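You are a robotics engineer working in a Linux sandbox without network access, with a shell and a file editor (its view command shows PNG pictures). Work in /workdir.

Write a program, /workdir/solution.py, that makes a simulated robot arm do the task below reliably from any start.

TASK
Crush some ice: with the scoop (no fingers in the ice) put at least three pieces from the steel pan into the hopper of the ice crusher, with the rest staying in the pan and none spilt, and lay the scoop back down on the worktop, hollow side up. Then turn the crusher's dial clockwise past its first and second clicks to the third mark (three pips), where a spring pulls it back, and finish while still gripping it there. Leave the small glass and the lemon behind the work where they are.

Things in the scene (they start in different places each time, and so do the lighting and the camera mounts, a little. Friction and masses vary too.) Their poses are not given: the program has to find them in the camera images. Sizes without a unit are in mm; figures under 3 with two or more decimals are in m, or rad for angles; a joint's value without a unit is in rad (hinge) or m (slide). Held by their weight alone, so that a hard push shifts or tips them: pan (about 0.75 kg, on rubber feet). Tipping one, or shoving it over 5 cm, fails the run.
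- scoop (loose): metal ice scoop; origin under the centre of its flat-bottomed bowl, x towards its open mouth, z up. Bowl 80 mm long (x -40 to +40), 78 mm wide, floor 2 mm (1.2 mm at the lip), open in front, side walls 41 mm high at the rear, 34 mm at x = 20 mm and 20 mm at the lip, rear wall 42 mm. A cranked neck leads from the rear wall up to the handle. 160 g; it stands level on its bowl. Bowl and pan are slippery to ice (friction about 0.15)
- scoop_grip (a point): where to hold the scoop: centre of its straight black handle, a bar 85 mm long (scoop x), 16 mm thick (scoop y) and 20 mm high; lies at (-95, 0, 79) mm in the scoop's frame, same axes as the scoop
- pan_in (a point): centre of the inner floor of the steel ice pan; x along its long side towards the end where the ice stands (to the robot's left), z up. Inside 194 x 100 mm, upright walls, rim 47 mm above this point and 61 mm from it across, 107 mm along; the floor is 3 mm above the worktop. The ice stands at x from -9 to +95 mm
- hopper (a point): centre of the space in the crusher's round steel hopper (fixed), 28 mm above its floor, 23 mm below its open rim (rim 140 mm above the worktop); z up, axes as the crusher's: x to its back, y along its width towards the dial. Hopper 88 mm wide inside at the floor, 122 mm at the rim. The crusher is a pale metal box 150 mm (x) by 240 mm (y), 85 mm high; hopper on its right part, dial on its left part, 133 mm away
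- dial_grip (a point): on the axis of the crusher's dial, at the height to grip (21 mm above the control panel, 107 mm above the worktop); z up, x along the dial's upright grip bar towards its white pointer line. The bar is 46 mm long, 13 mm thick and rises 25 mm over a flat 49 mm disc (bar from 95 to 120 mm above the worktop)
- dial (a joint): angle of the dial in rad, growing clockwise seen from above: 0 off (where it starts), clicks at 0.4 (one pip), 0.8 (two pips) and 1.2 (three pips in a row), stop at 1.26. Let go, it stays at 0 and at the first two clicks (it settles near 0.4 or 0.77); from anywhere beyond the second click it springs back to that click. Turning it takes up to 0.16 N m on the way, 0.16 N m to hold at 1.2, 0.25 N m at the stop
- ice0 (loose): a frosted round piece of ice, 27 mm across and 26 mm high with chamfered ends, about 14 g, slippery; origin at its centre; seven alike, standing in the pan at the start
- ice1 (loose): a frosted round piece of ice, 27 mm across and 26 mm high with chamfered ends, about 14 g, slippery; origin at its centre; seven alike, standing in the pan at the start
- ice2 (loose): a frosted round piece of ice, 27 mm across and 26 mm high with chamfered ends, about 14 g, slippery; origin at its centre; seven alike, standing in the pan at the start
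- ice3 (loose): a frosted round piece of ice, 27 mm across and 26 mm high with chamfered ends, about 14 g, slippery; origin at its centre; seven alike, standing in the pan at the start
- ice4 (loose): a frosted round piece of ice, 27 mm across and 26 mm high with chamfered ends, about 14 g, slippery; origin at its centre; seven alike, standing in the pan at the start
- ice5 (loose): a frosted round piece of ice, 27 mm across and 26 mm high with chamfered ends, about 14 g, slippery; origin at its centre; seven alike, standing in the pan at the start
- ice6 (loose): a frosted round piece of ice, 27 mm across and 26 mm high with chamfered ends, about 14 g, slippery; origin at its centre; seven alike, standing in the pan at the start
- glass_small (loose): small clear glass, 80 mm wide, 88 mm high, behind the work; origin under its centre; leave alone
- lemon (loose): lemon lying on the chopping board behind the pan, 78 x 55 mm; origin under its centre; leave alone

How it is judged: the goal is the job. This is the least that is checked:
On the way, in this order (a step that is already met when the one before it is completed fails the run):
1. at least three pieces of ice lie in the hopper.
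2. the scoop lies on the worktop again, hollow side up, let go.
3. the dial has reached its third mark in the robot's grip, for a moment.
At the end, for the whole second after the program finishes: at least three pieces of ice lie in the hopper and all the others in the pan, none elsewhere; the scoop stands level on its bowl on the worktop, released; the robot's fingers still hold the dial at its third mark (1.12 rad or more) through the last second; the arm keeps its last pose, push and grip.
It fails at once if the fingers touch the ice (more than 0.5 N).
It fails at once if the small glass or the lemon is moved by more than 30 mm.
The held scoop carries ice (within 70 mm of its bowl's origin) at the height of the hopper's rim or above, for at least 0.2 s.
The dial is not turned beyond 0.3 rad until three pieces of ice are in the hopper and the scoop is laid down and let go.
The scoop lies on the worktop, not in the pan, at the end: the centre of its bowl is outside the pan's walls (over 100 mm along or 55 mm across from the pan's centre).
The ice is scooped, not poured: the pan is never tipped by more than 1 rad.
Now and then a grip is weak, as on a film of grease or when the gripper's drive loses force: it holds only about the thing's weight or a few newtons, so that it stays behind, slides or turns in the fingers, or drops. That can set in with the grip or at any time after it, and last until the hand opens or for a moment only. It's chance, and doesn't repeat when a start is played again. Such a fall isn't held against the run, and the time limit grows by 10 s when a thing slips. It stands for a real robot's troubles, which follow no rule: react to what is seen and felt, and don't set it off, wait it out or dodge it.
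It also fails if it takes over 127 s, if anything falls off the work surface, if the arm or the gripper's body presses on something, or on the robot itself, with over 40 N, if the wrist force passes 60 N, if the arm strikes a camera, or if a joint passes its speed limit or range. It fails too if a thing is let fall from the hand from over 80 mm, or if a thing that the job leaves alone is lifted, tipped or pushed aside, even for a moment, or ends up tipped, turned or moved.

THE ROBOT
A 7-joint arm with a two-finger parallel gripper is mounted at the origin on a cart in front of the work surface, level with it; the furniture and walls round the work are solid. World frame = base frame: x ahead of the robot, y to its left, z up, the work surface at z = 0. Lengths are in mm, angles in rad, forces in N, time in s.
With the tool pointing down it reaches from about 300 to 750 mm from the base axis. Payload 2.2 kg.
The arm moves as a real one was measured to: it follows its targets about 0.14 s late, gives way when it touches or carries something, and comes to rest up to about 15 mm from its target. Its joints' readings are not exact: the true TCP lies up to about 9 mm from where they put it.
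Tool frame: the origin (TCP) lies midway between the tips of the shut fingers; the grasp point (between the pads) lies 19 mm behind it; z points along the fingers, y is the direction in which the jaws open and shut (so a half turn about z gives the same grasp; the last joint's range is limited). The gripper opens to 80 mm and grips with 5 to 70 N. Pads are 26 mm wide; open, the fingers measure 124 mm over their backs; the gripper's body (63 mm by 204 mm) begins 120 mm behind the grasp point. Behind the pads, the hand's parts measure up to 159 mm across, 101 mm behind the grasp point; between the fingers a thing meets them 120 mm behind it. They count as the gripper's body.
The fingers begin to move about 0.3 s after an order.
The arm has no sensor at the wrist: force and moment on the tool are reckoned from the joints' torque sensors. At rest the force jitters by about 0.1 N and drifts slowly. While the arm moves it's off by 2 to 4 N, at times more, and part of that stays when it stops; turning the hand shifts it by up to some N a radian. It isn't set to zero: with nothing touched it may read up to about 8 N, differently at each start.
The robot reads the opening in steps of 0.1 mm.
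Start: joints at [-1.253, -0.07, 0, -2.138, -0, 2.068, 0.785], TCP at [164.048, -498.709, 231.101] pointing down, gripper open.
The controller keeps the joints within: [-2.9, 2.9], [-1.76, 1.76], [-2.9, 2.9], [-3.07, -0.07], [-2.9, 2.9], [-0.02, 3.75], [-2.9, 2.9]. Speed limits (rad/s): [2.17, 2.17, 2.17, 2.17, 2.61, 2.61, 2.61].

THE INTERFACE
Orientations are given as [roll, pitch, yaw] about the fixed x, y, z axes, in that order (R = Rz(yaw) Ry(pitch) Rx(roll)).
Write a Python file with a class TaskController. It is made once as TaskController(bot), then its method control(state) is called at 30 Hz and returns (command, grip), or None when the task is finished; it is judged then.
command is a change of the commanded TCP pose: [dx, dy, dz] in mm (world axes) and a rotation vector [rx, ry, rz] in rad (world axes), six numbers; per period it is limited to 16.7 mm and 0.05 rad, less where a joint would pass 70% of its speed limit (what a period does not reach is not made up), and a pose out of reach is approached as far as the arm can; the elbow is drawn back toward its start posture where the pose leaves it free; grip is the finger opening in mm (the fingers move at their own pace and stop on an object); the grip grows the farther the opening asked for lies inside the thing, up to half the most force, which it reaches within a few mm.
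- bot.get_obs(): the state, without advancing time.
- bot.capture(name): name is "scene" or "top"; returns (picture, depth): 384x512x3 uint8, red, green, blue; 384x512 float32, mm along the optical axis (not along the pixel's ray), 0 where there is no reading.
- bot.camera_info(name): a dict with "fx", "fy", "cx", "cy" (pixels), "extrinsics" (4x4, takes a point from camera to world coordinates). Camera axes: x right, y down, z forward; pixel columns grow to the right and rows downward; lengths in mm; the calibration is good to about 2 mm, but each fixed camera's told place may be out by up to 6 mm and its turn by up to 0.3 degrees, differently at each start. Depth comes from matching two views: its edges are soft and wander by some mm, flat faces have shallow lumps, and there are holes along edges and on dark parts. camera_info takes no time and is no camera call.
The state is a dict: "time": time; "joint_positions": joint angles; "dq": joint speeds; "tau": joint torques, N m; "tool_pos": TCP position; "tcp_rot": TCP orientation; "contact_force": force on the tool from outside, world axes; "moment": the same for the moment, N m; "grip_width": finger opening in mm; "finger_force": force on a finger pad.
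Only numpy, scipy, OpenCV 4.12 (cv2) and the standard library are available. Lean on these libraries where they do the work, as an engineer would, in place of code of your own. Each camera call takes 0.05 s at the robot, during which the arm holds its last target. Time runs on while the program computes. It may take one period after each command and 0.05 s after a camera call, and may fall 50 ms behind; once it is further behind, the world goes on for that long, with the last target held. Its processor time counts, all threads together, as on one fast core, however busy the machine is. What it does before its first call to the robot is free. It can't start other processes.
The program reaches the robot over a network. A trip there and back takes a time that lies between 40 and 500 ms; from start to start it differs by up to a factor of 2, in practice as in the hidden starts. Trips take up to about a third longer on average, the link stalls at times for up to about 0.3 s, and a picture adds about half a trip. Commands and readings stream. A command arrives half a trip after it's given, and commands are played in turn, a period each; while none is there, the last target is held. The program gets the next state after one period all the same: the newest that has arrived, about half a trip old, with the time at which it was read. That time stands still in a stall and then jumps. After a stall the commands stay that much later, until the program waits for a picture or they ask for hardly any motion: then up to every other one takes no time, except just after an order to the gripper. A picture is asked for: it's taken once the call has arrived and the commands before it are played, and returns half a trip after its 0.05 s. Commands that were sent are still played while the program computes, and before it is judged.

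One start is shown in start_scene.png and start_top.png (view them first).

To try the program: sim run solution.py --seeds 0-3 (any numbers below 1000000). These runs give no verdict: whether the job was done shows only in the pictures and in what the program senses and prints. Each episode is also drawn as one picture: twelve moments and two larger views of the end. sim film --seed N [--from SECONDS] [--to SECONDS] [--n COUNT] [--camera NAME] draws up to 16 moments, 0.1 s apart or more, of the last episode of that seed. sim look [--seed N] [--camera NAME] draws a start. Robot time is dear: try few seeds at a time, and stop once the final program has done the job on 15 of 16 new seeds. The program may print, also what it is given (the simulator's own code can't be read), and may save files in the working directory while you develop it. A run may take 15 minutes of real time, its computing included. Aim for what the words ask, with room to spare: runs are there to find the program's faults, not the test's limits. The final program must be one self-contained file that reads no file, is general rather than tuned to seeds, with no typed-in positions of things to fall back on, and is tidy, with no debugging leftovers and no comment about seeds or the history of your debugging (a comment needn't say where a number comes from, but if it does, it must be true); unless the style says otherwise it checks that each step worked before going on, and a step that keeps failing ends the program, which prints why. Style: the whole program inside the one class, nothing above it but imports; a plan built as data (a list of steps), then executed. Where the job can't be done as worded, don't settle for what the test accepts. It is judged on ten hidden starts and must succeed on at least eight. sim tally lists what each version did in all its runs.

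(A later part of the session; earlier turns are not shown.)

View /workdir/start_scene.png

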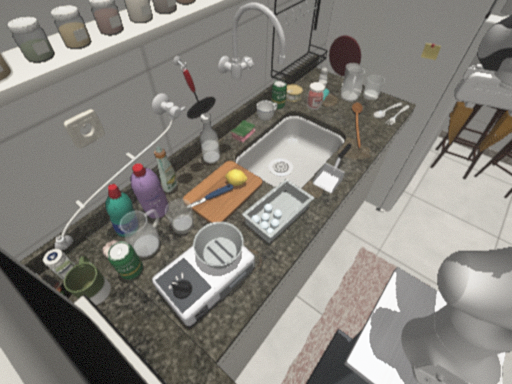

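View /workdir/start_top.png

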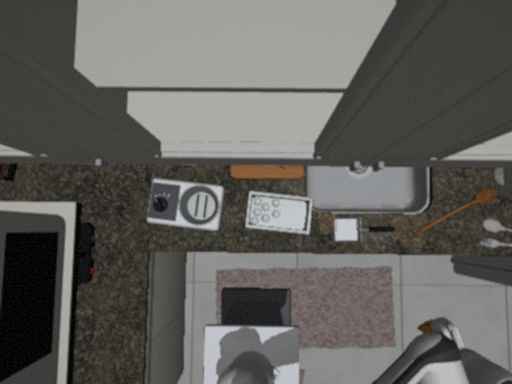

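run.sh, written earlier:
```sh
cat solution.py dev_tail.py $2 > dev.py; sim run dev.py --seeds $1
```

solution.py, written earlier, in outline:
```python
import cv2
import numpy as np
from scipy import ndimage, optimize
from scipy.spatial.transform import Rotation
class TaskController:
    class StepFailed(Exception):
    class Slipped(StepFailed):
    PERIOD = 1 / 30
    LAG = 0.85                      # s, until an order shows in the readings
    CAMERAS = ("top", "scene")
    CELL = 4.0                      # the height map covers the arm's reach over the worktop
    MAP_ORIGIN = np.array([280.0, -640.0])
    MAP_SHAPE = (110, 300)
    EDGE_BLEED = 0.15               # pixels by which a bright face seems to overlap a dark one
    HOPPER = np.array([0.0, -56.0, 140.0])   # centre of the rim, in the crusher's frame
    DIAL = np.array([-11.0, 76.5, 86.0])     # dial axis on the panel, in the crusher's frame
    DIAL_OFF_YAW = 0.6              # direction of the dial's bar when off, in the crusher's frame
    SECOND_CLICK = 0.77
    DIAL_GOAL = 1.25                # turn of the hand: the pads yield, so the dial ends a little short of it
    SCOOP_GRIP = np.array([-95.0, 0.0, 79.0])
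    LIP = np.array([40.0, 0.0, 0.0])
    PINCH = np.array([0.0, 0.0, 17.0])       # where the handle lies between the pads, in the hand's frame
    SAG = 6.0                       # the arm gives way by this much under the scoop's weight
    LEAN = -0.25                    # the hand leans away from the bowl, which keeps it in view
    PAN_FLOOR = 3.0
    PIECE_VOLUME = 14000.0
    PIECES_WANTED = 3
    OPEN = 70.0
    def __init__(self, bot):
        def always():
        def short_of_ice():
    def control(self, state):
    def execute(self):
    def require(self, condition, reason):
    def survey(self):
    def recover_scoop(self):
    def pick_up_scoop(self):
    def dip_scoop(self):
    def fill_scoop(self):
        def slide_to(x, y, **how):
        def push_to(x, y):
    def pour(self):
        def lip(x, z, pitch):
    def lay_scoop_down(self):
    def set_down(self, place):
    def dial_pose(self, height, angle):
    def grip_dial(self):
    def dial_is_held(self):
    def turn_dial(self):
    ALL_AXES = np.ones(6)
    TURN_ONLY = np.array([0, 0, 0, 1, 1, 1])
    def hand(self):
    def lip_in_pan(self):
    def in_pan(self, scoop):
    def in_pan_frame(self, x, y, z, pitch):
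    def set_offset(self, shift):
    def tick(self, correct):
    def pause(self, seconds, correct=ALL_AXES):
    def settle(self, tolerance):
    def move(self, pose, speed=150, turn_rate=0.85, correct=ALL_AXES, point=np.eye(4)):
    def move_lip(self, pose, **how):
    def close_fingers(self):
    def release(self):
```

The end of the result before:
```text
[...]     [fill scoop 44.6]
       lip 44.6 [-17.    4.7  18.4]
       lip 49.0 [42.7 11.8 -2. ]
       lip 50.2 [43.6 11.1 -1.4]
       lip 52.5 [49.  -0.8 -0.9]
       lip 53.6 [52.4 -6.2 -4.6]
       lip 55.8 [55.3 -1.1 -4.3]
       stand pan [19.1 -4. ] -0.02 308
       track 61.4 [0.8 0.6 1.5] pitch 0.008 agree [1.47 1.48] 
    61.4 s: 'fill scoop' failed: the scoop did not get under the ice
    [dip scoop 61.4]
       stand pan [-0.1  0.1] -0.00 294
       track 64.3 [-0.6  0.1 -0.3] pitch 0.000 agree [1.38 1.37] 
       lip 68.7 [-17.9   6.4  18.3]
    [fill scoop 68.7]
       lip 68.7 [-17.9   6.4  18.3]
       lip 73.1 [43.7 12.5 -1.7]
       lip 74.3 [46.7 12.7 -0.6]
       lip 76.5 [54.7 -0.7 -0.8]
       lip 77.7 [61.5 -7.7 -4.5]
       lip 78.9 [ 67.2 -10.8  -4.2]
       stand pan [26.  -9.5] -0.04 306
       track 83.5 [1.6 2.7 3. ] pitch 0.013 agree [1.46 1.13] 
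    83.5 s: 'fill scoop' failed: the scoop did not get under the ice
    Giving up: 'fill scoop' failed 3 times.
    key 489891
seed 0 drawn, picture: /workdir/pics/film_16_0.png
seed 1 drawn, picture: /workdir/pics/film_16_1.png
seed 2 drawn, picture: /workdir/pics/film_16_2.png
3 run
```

```bash
cd /workdir; python3 an.py 503843 18 34; cat > t4.py <<'E'
import pickle,numpy as np,cv2,sys
from solution import TaskController as T
R=[]
for key in sys.argv[1:]:
  c=T.__new__(T);d=pickle.load(open('data/r%s.pkl'%key,'rb'));c.cameras=d['cams'];pan=d['pan'];r=[]
  for p in [p for p in d['pics'] if p['tag'] in('fill scoop','exp')][::-1][:4]:
    v={n:dict(grey=a.mean(2),depth=b.astype('f4')) for n,(a,b) in p['raw'].items()}
    pan=c.refine_standing('pan',pan,v)[0]
    x,y=np.meshgrid(np.arange(-70,110,1/3),np.arange(65,-65,-1/3)); px=c.project('top',c.apply(pan,np.dstack([x,y,x*0+27])))[0].astype('f4')
    im=cv2.remap(p['raw']['top'][0][...,::-1],px[...,0],px[...,1],2); im=np.clip((im.astype('f4')-60)*1.5,0,255).astype('u1')
    for X in (43.5,57,70,83.5,97): cv2.line(im,(int((X+70)*3),0),(int((X+70)*3),30),(0,0,255))
    r.insert(0,im)
  R.append(np.hstack(r+[r[0]*0]*(4-len(r))))
cv2.imwrite('v2.png',np.vstack(R))
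E
python3 t4.py 503843 503619 489891
```

View /workdir/v2.png

View /workdir/v.png

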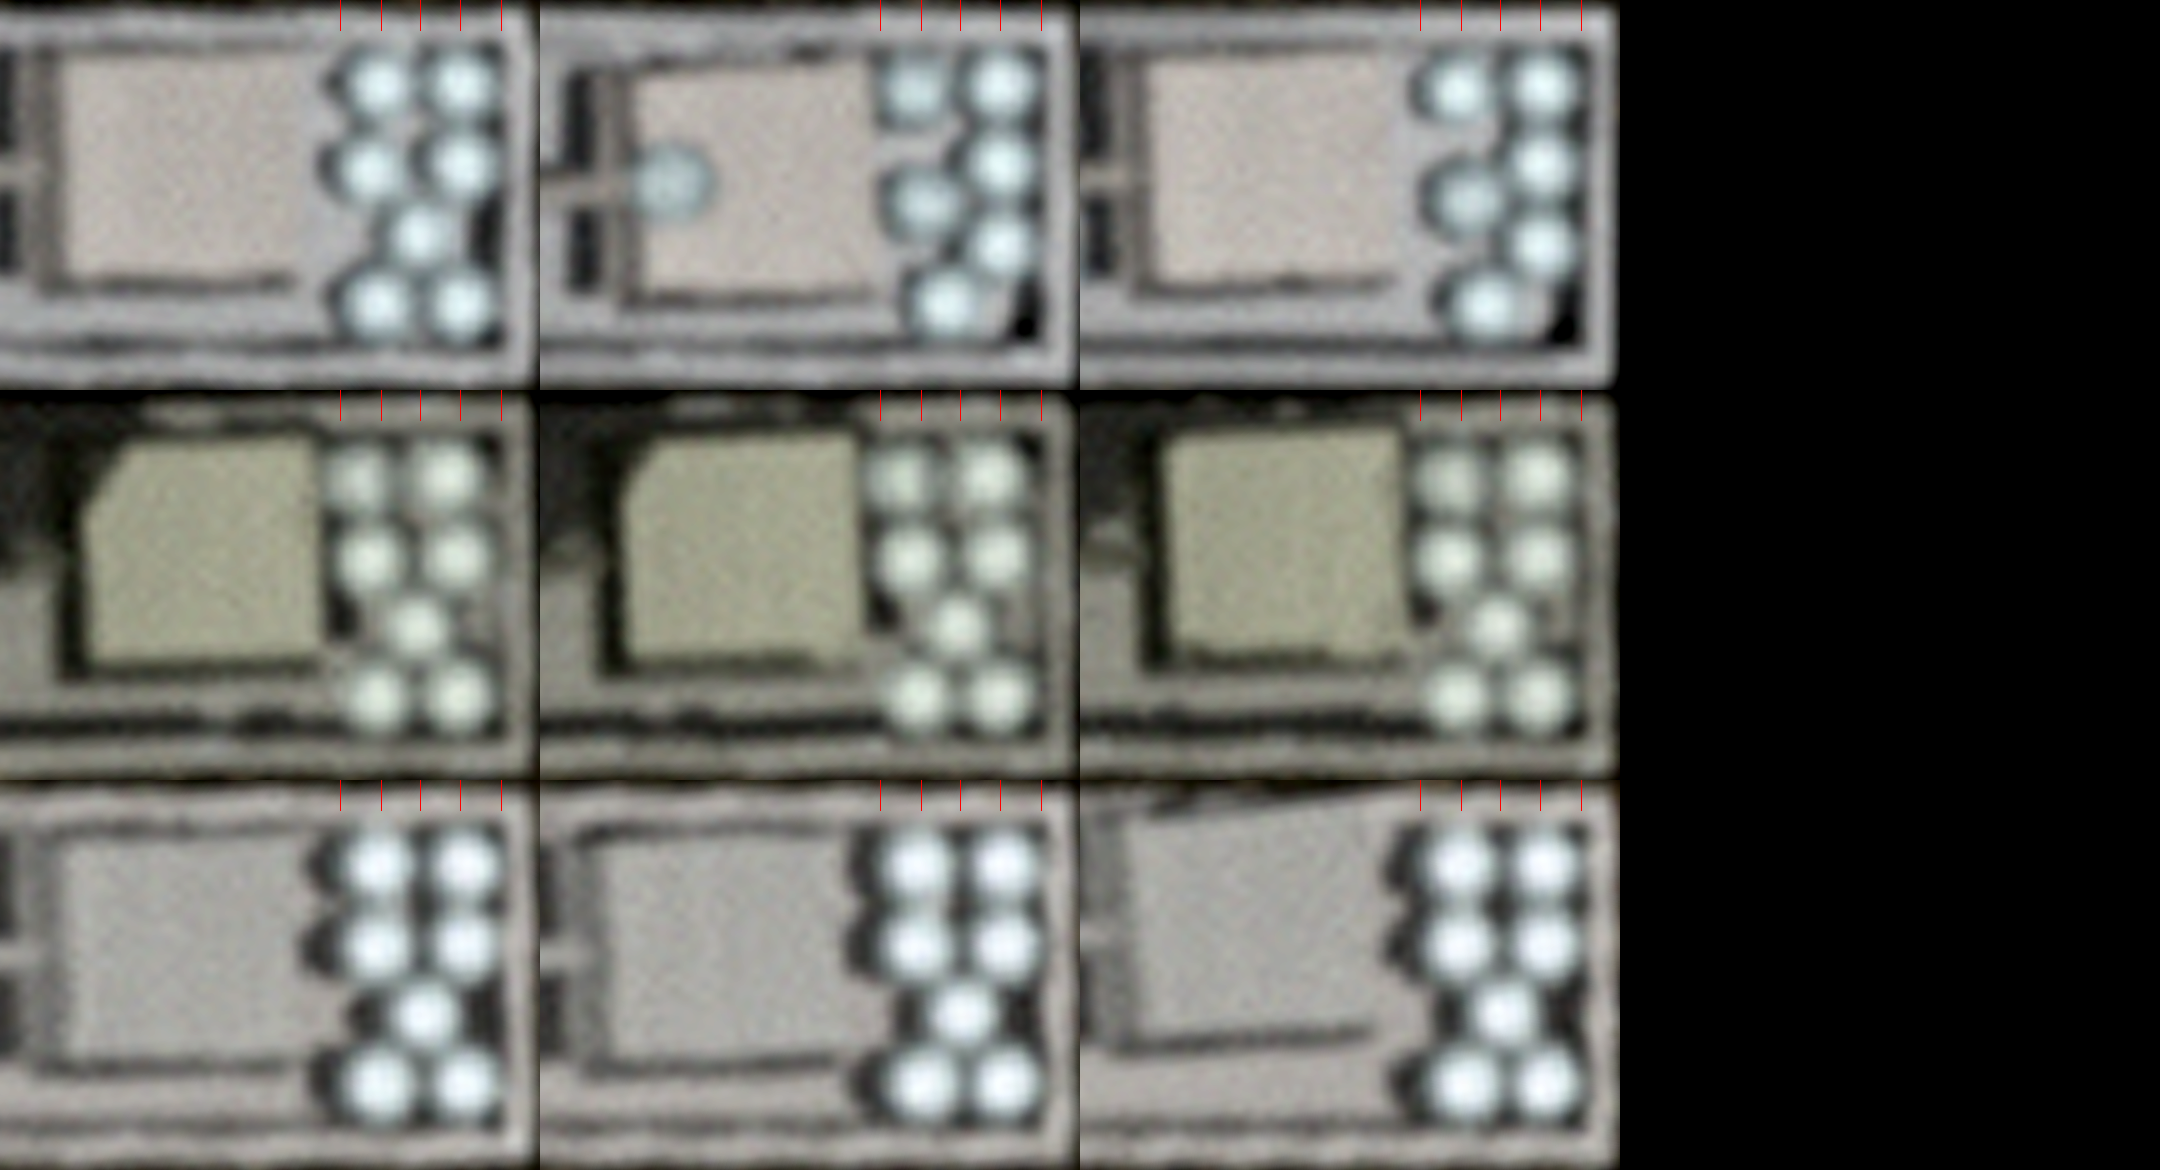

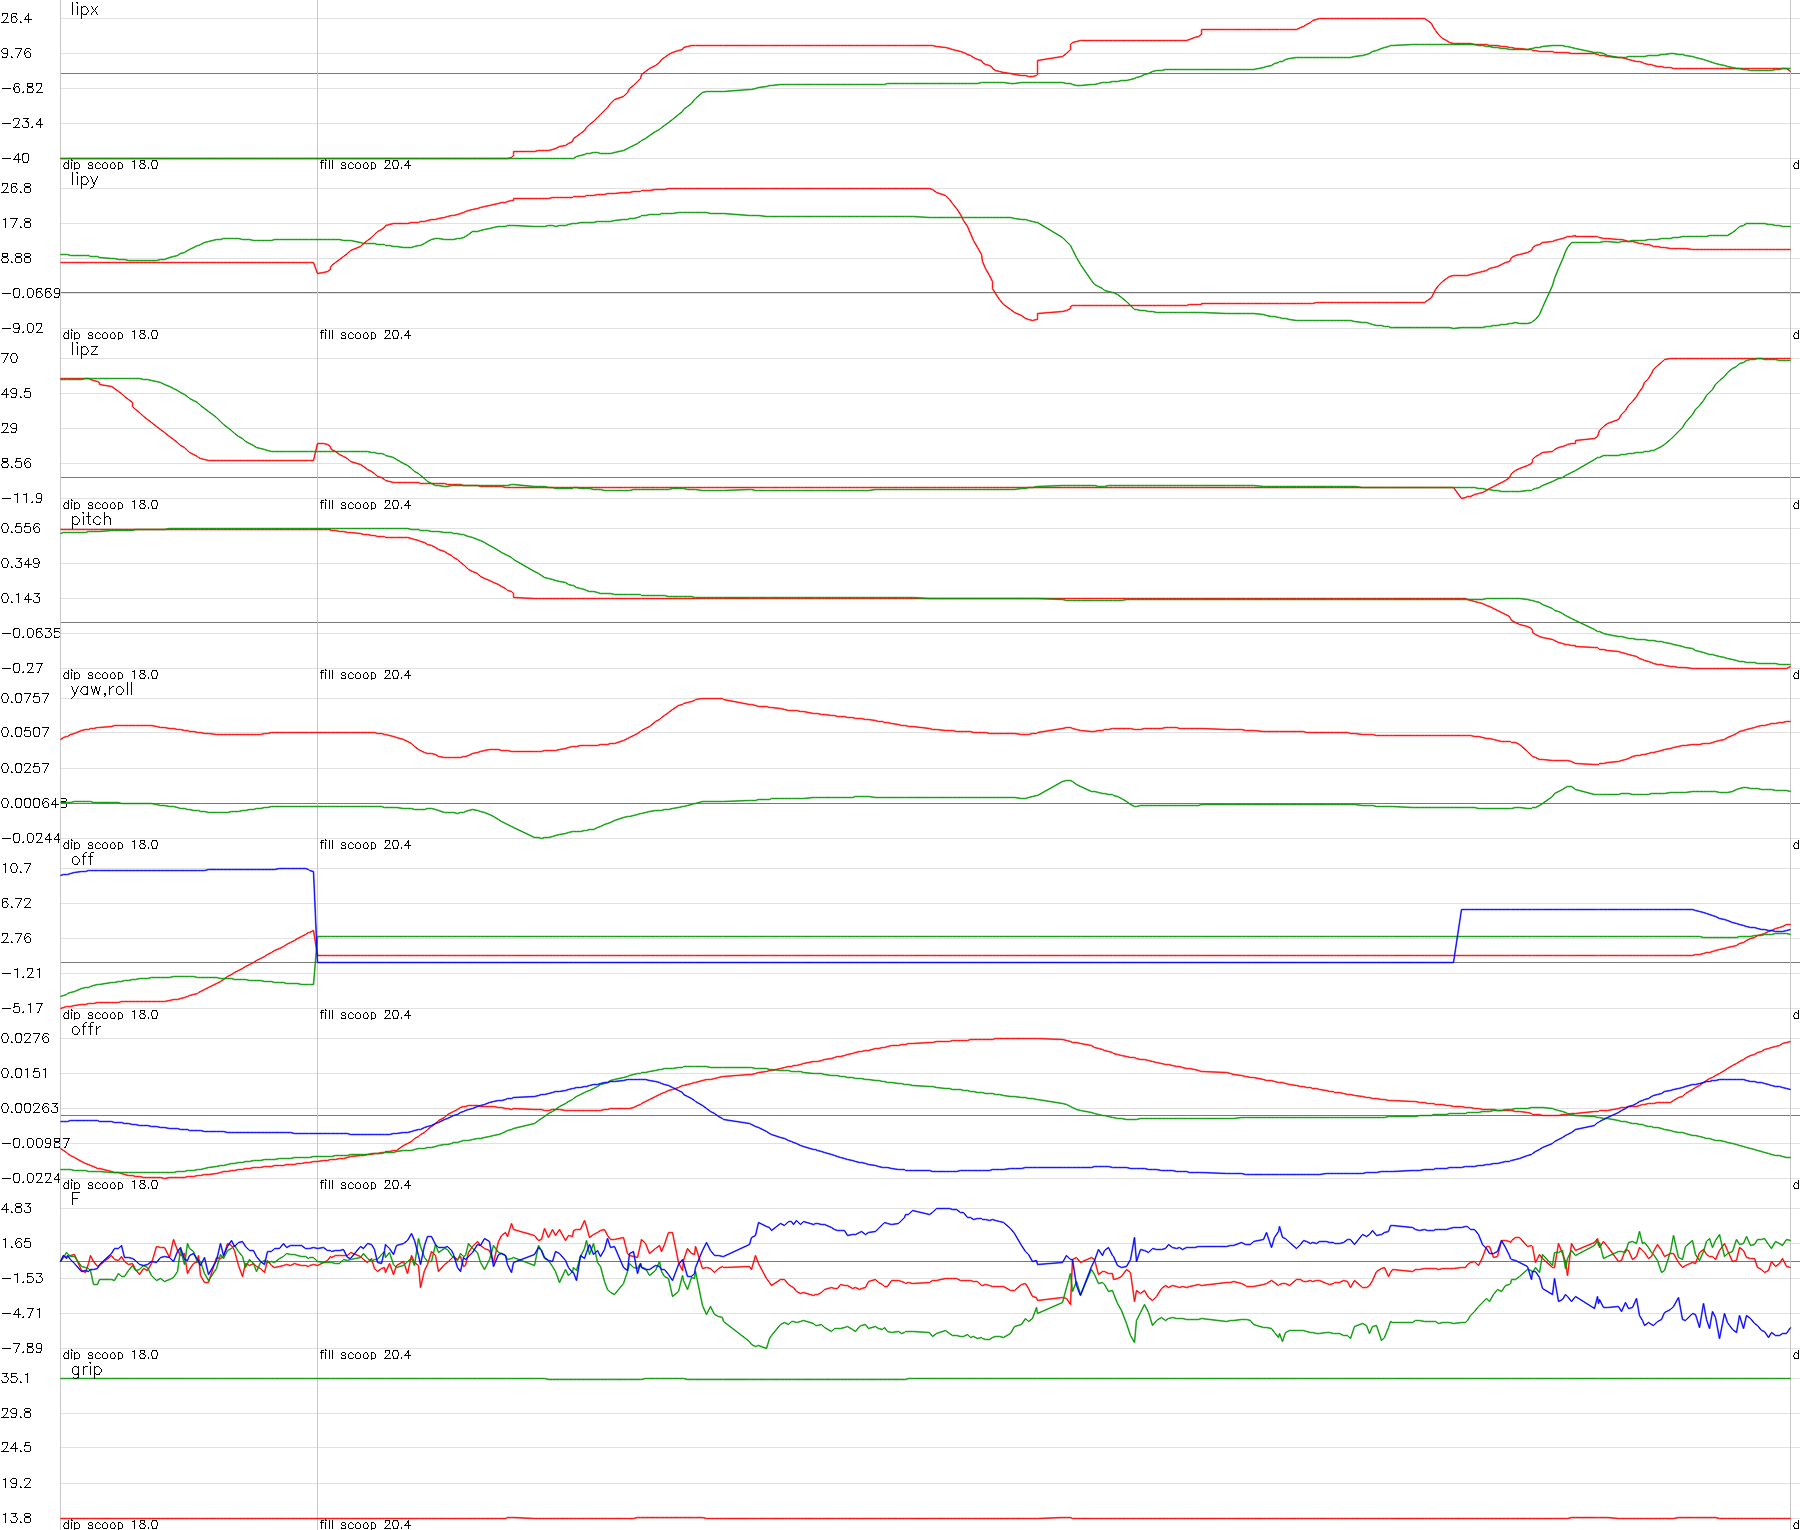

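```bash
cd /workdir; cat > x1.py <<'E'

Dev=TaskController
class TaskController(Dev):
    def fill_scoop(s):
        C=s.TURN_ONLY; s.tag='exp'; s.carry_on=True
        def go(x,y=Y,z=-6,p=PITCH,**k): yield from s.move_lip(s.in_pan_frame(x,y,z,p),correct=C,**k)
        s.set_offset([*s.forward_offset,0])
        yield from go(-16,z=-3,p=.5,speed=35)
        yield from go(-8,turn_rate=.28); yield from s.pause(1.5,C); s.lip_in_pan()
        for x in XS:
            yield from go(x,speed=SPEED); yield from s.pause(1,C); r=s.lip_in_pan(); s.look(); s.pics[-1]['seen']=s.hand()@s.in_hand
        yield from go(r[0]+1,speed=40)
        yield from go(r[0]-3,z=20,p=-.14,turn_rate=.25); yield from go(50,0,75,-.27,speed=55); yield from s.pause(1); s.look(); s.pics[-1]['seen']=s.hand()@s.in_hand
        s.plan[5:]=[]
E
cat > t5.py <<'E'
import pickle,numpy as np,cv2,sys
from solution import TaskController as T
R=[]
for key in sys.argv[1:]:
  c=T.__new__(T);d=pickle.load(open('data/%s.pkl'%key,'rb'));c.cameras=d['cams'];pan=d['pan'];r=[]
  for p in [p for p in d['pics'] if p['tag'] in('exp',)][:6]:
    v={n:dict(grey=a.mean(2),depth=b.astype('f4')) for n,(a,b) in p['raw'].items()}; q=[]
    pan=c.refine_standing('pan',pan,v)[0]; print(key,(np.linalg.inv(d['pan'])@pan)[:2,3].round(1))
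    for n,z in(('top',27),('scene',5)):
      x,y=np.meshgrid(np.arange(-40,110,1/2.4),np.arange(65,-75,-1/2.4)); px=c.project(n,c.apply(pan,np.dstack([x,y,x*0+z])))[0].astype('f4')
      im=cv2.remap(p['raw'][n][0][...,::-1],px[...,0],px[...,1],2); im=np.clip((im.astype('f4')-60)*1.3,0,255).astype('u1')
      for w in c.apply(np.linalg.inv(pan)@p['seen'],[(40,k,0) for k in range(-39,40,6)]): cv2.circle(im,(int((w[0]+40)*2.4),int((65-w[1])*2.4)),1,(0,0,255),-1)
      q.append(im)
    r.append(np.vstack(q))
  R.append(np.hstack(r+[r[0]*0]*(6-len(r))))
cv2.imwrite('v2.png',np.vstack(R))
E
xp(){ (echo "$2"; cat x1.py) > x.py; sh run.sh 2-2 x.py | grep -E "seed 2:|peaks|lip|rror|failed"; cp data/r489891.pkl data/$1.pkl; }
xp a "Y,PITCH,SPEED,XS=0,.08,30,(20,35,50,62,75)"; xp b "Y,PITCH,SPEED,XS=0,.4,30,(35,50,62,75)"; xp c "Y,PITCH,SPEED,XS=-2,.1,300,(62,75)"; python3 t5.py a b c
```

View /workdir/v2.png

```text
seed 2: ran (44.87 s, 1.46 s of it while the program computed)
  peaks (forces smoothed over 0.04 s; joint_speed as a share of its limit): {'wrist_N': 7.42, 'joint_speed': 0.46}
       lip 21.5 [-16.7   4.3  18.3]
       lip 25.2 [-4.8  8.5 -5.4]
       lip 27.2 [21.4  5.1 -3.1]
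       lip 29.9 [36.5 -0.6 -6. ]
       lip 32.6 [47.4 -6.4 -5.5]
       lip 35.2 [52.6 -6.1 -5.4]
       lip 37.8 [64.5 -4.3 -5.1]
seed 2: ran (42.73 s, 1.04 s of it while the program computed)
  peaks (forces smoothed over 0.04 s; joint_speed as a share of its limit): {'wrist_N': 10.61, 'joint_speed': 0.46}
       lip 21.2 [-16.6   4.8  18.6]
       lip 23.8 [-4.   5.8 -2.6]
       lip 26.2 [32.6  3.1 -3. ]
       lip 28.9 [37.6  2.3 -0.4]
       lip 31.5 [49.8  0.  -0.1]
       lip 34.3 [62.1 -2.4  0.4]
seed 2: ran (36.03 s, 1.1 s of it while the program computed)
  peaks (forces smoothed over 0.04 s; joint_speed as a share of its limit): {'wrist_N': 5.53, 'joint_speed': 0.46}
       lip 21.2 [-16.6   5.   18. ]
       lip 24.9 [-5.4  6.6 -5.2]
       lip 26.1 [57.6 -1.7 -5.5]
       lip 28.6 [65.1 -4.  -5.9]
a [0.2 0.1]
a [0.2 0.1]
a [0.1 0. ]
a [ 5.  -0.1]
a [16.9  0.4]
a [16.9  0.4]
b [-0. -0.]
b [0.3 0. ]
b [11.9 -3.1]
b [23.1 -6.5]
b [23.2 -6.5]
c [19.1 -2.6]
c [26.6 -3. ]
c [26.6 -3.1]
```

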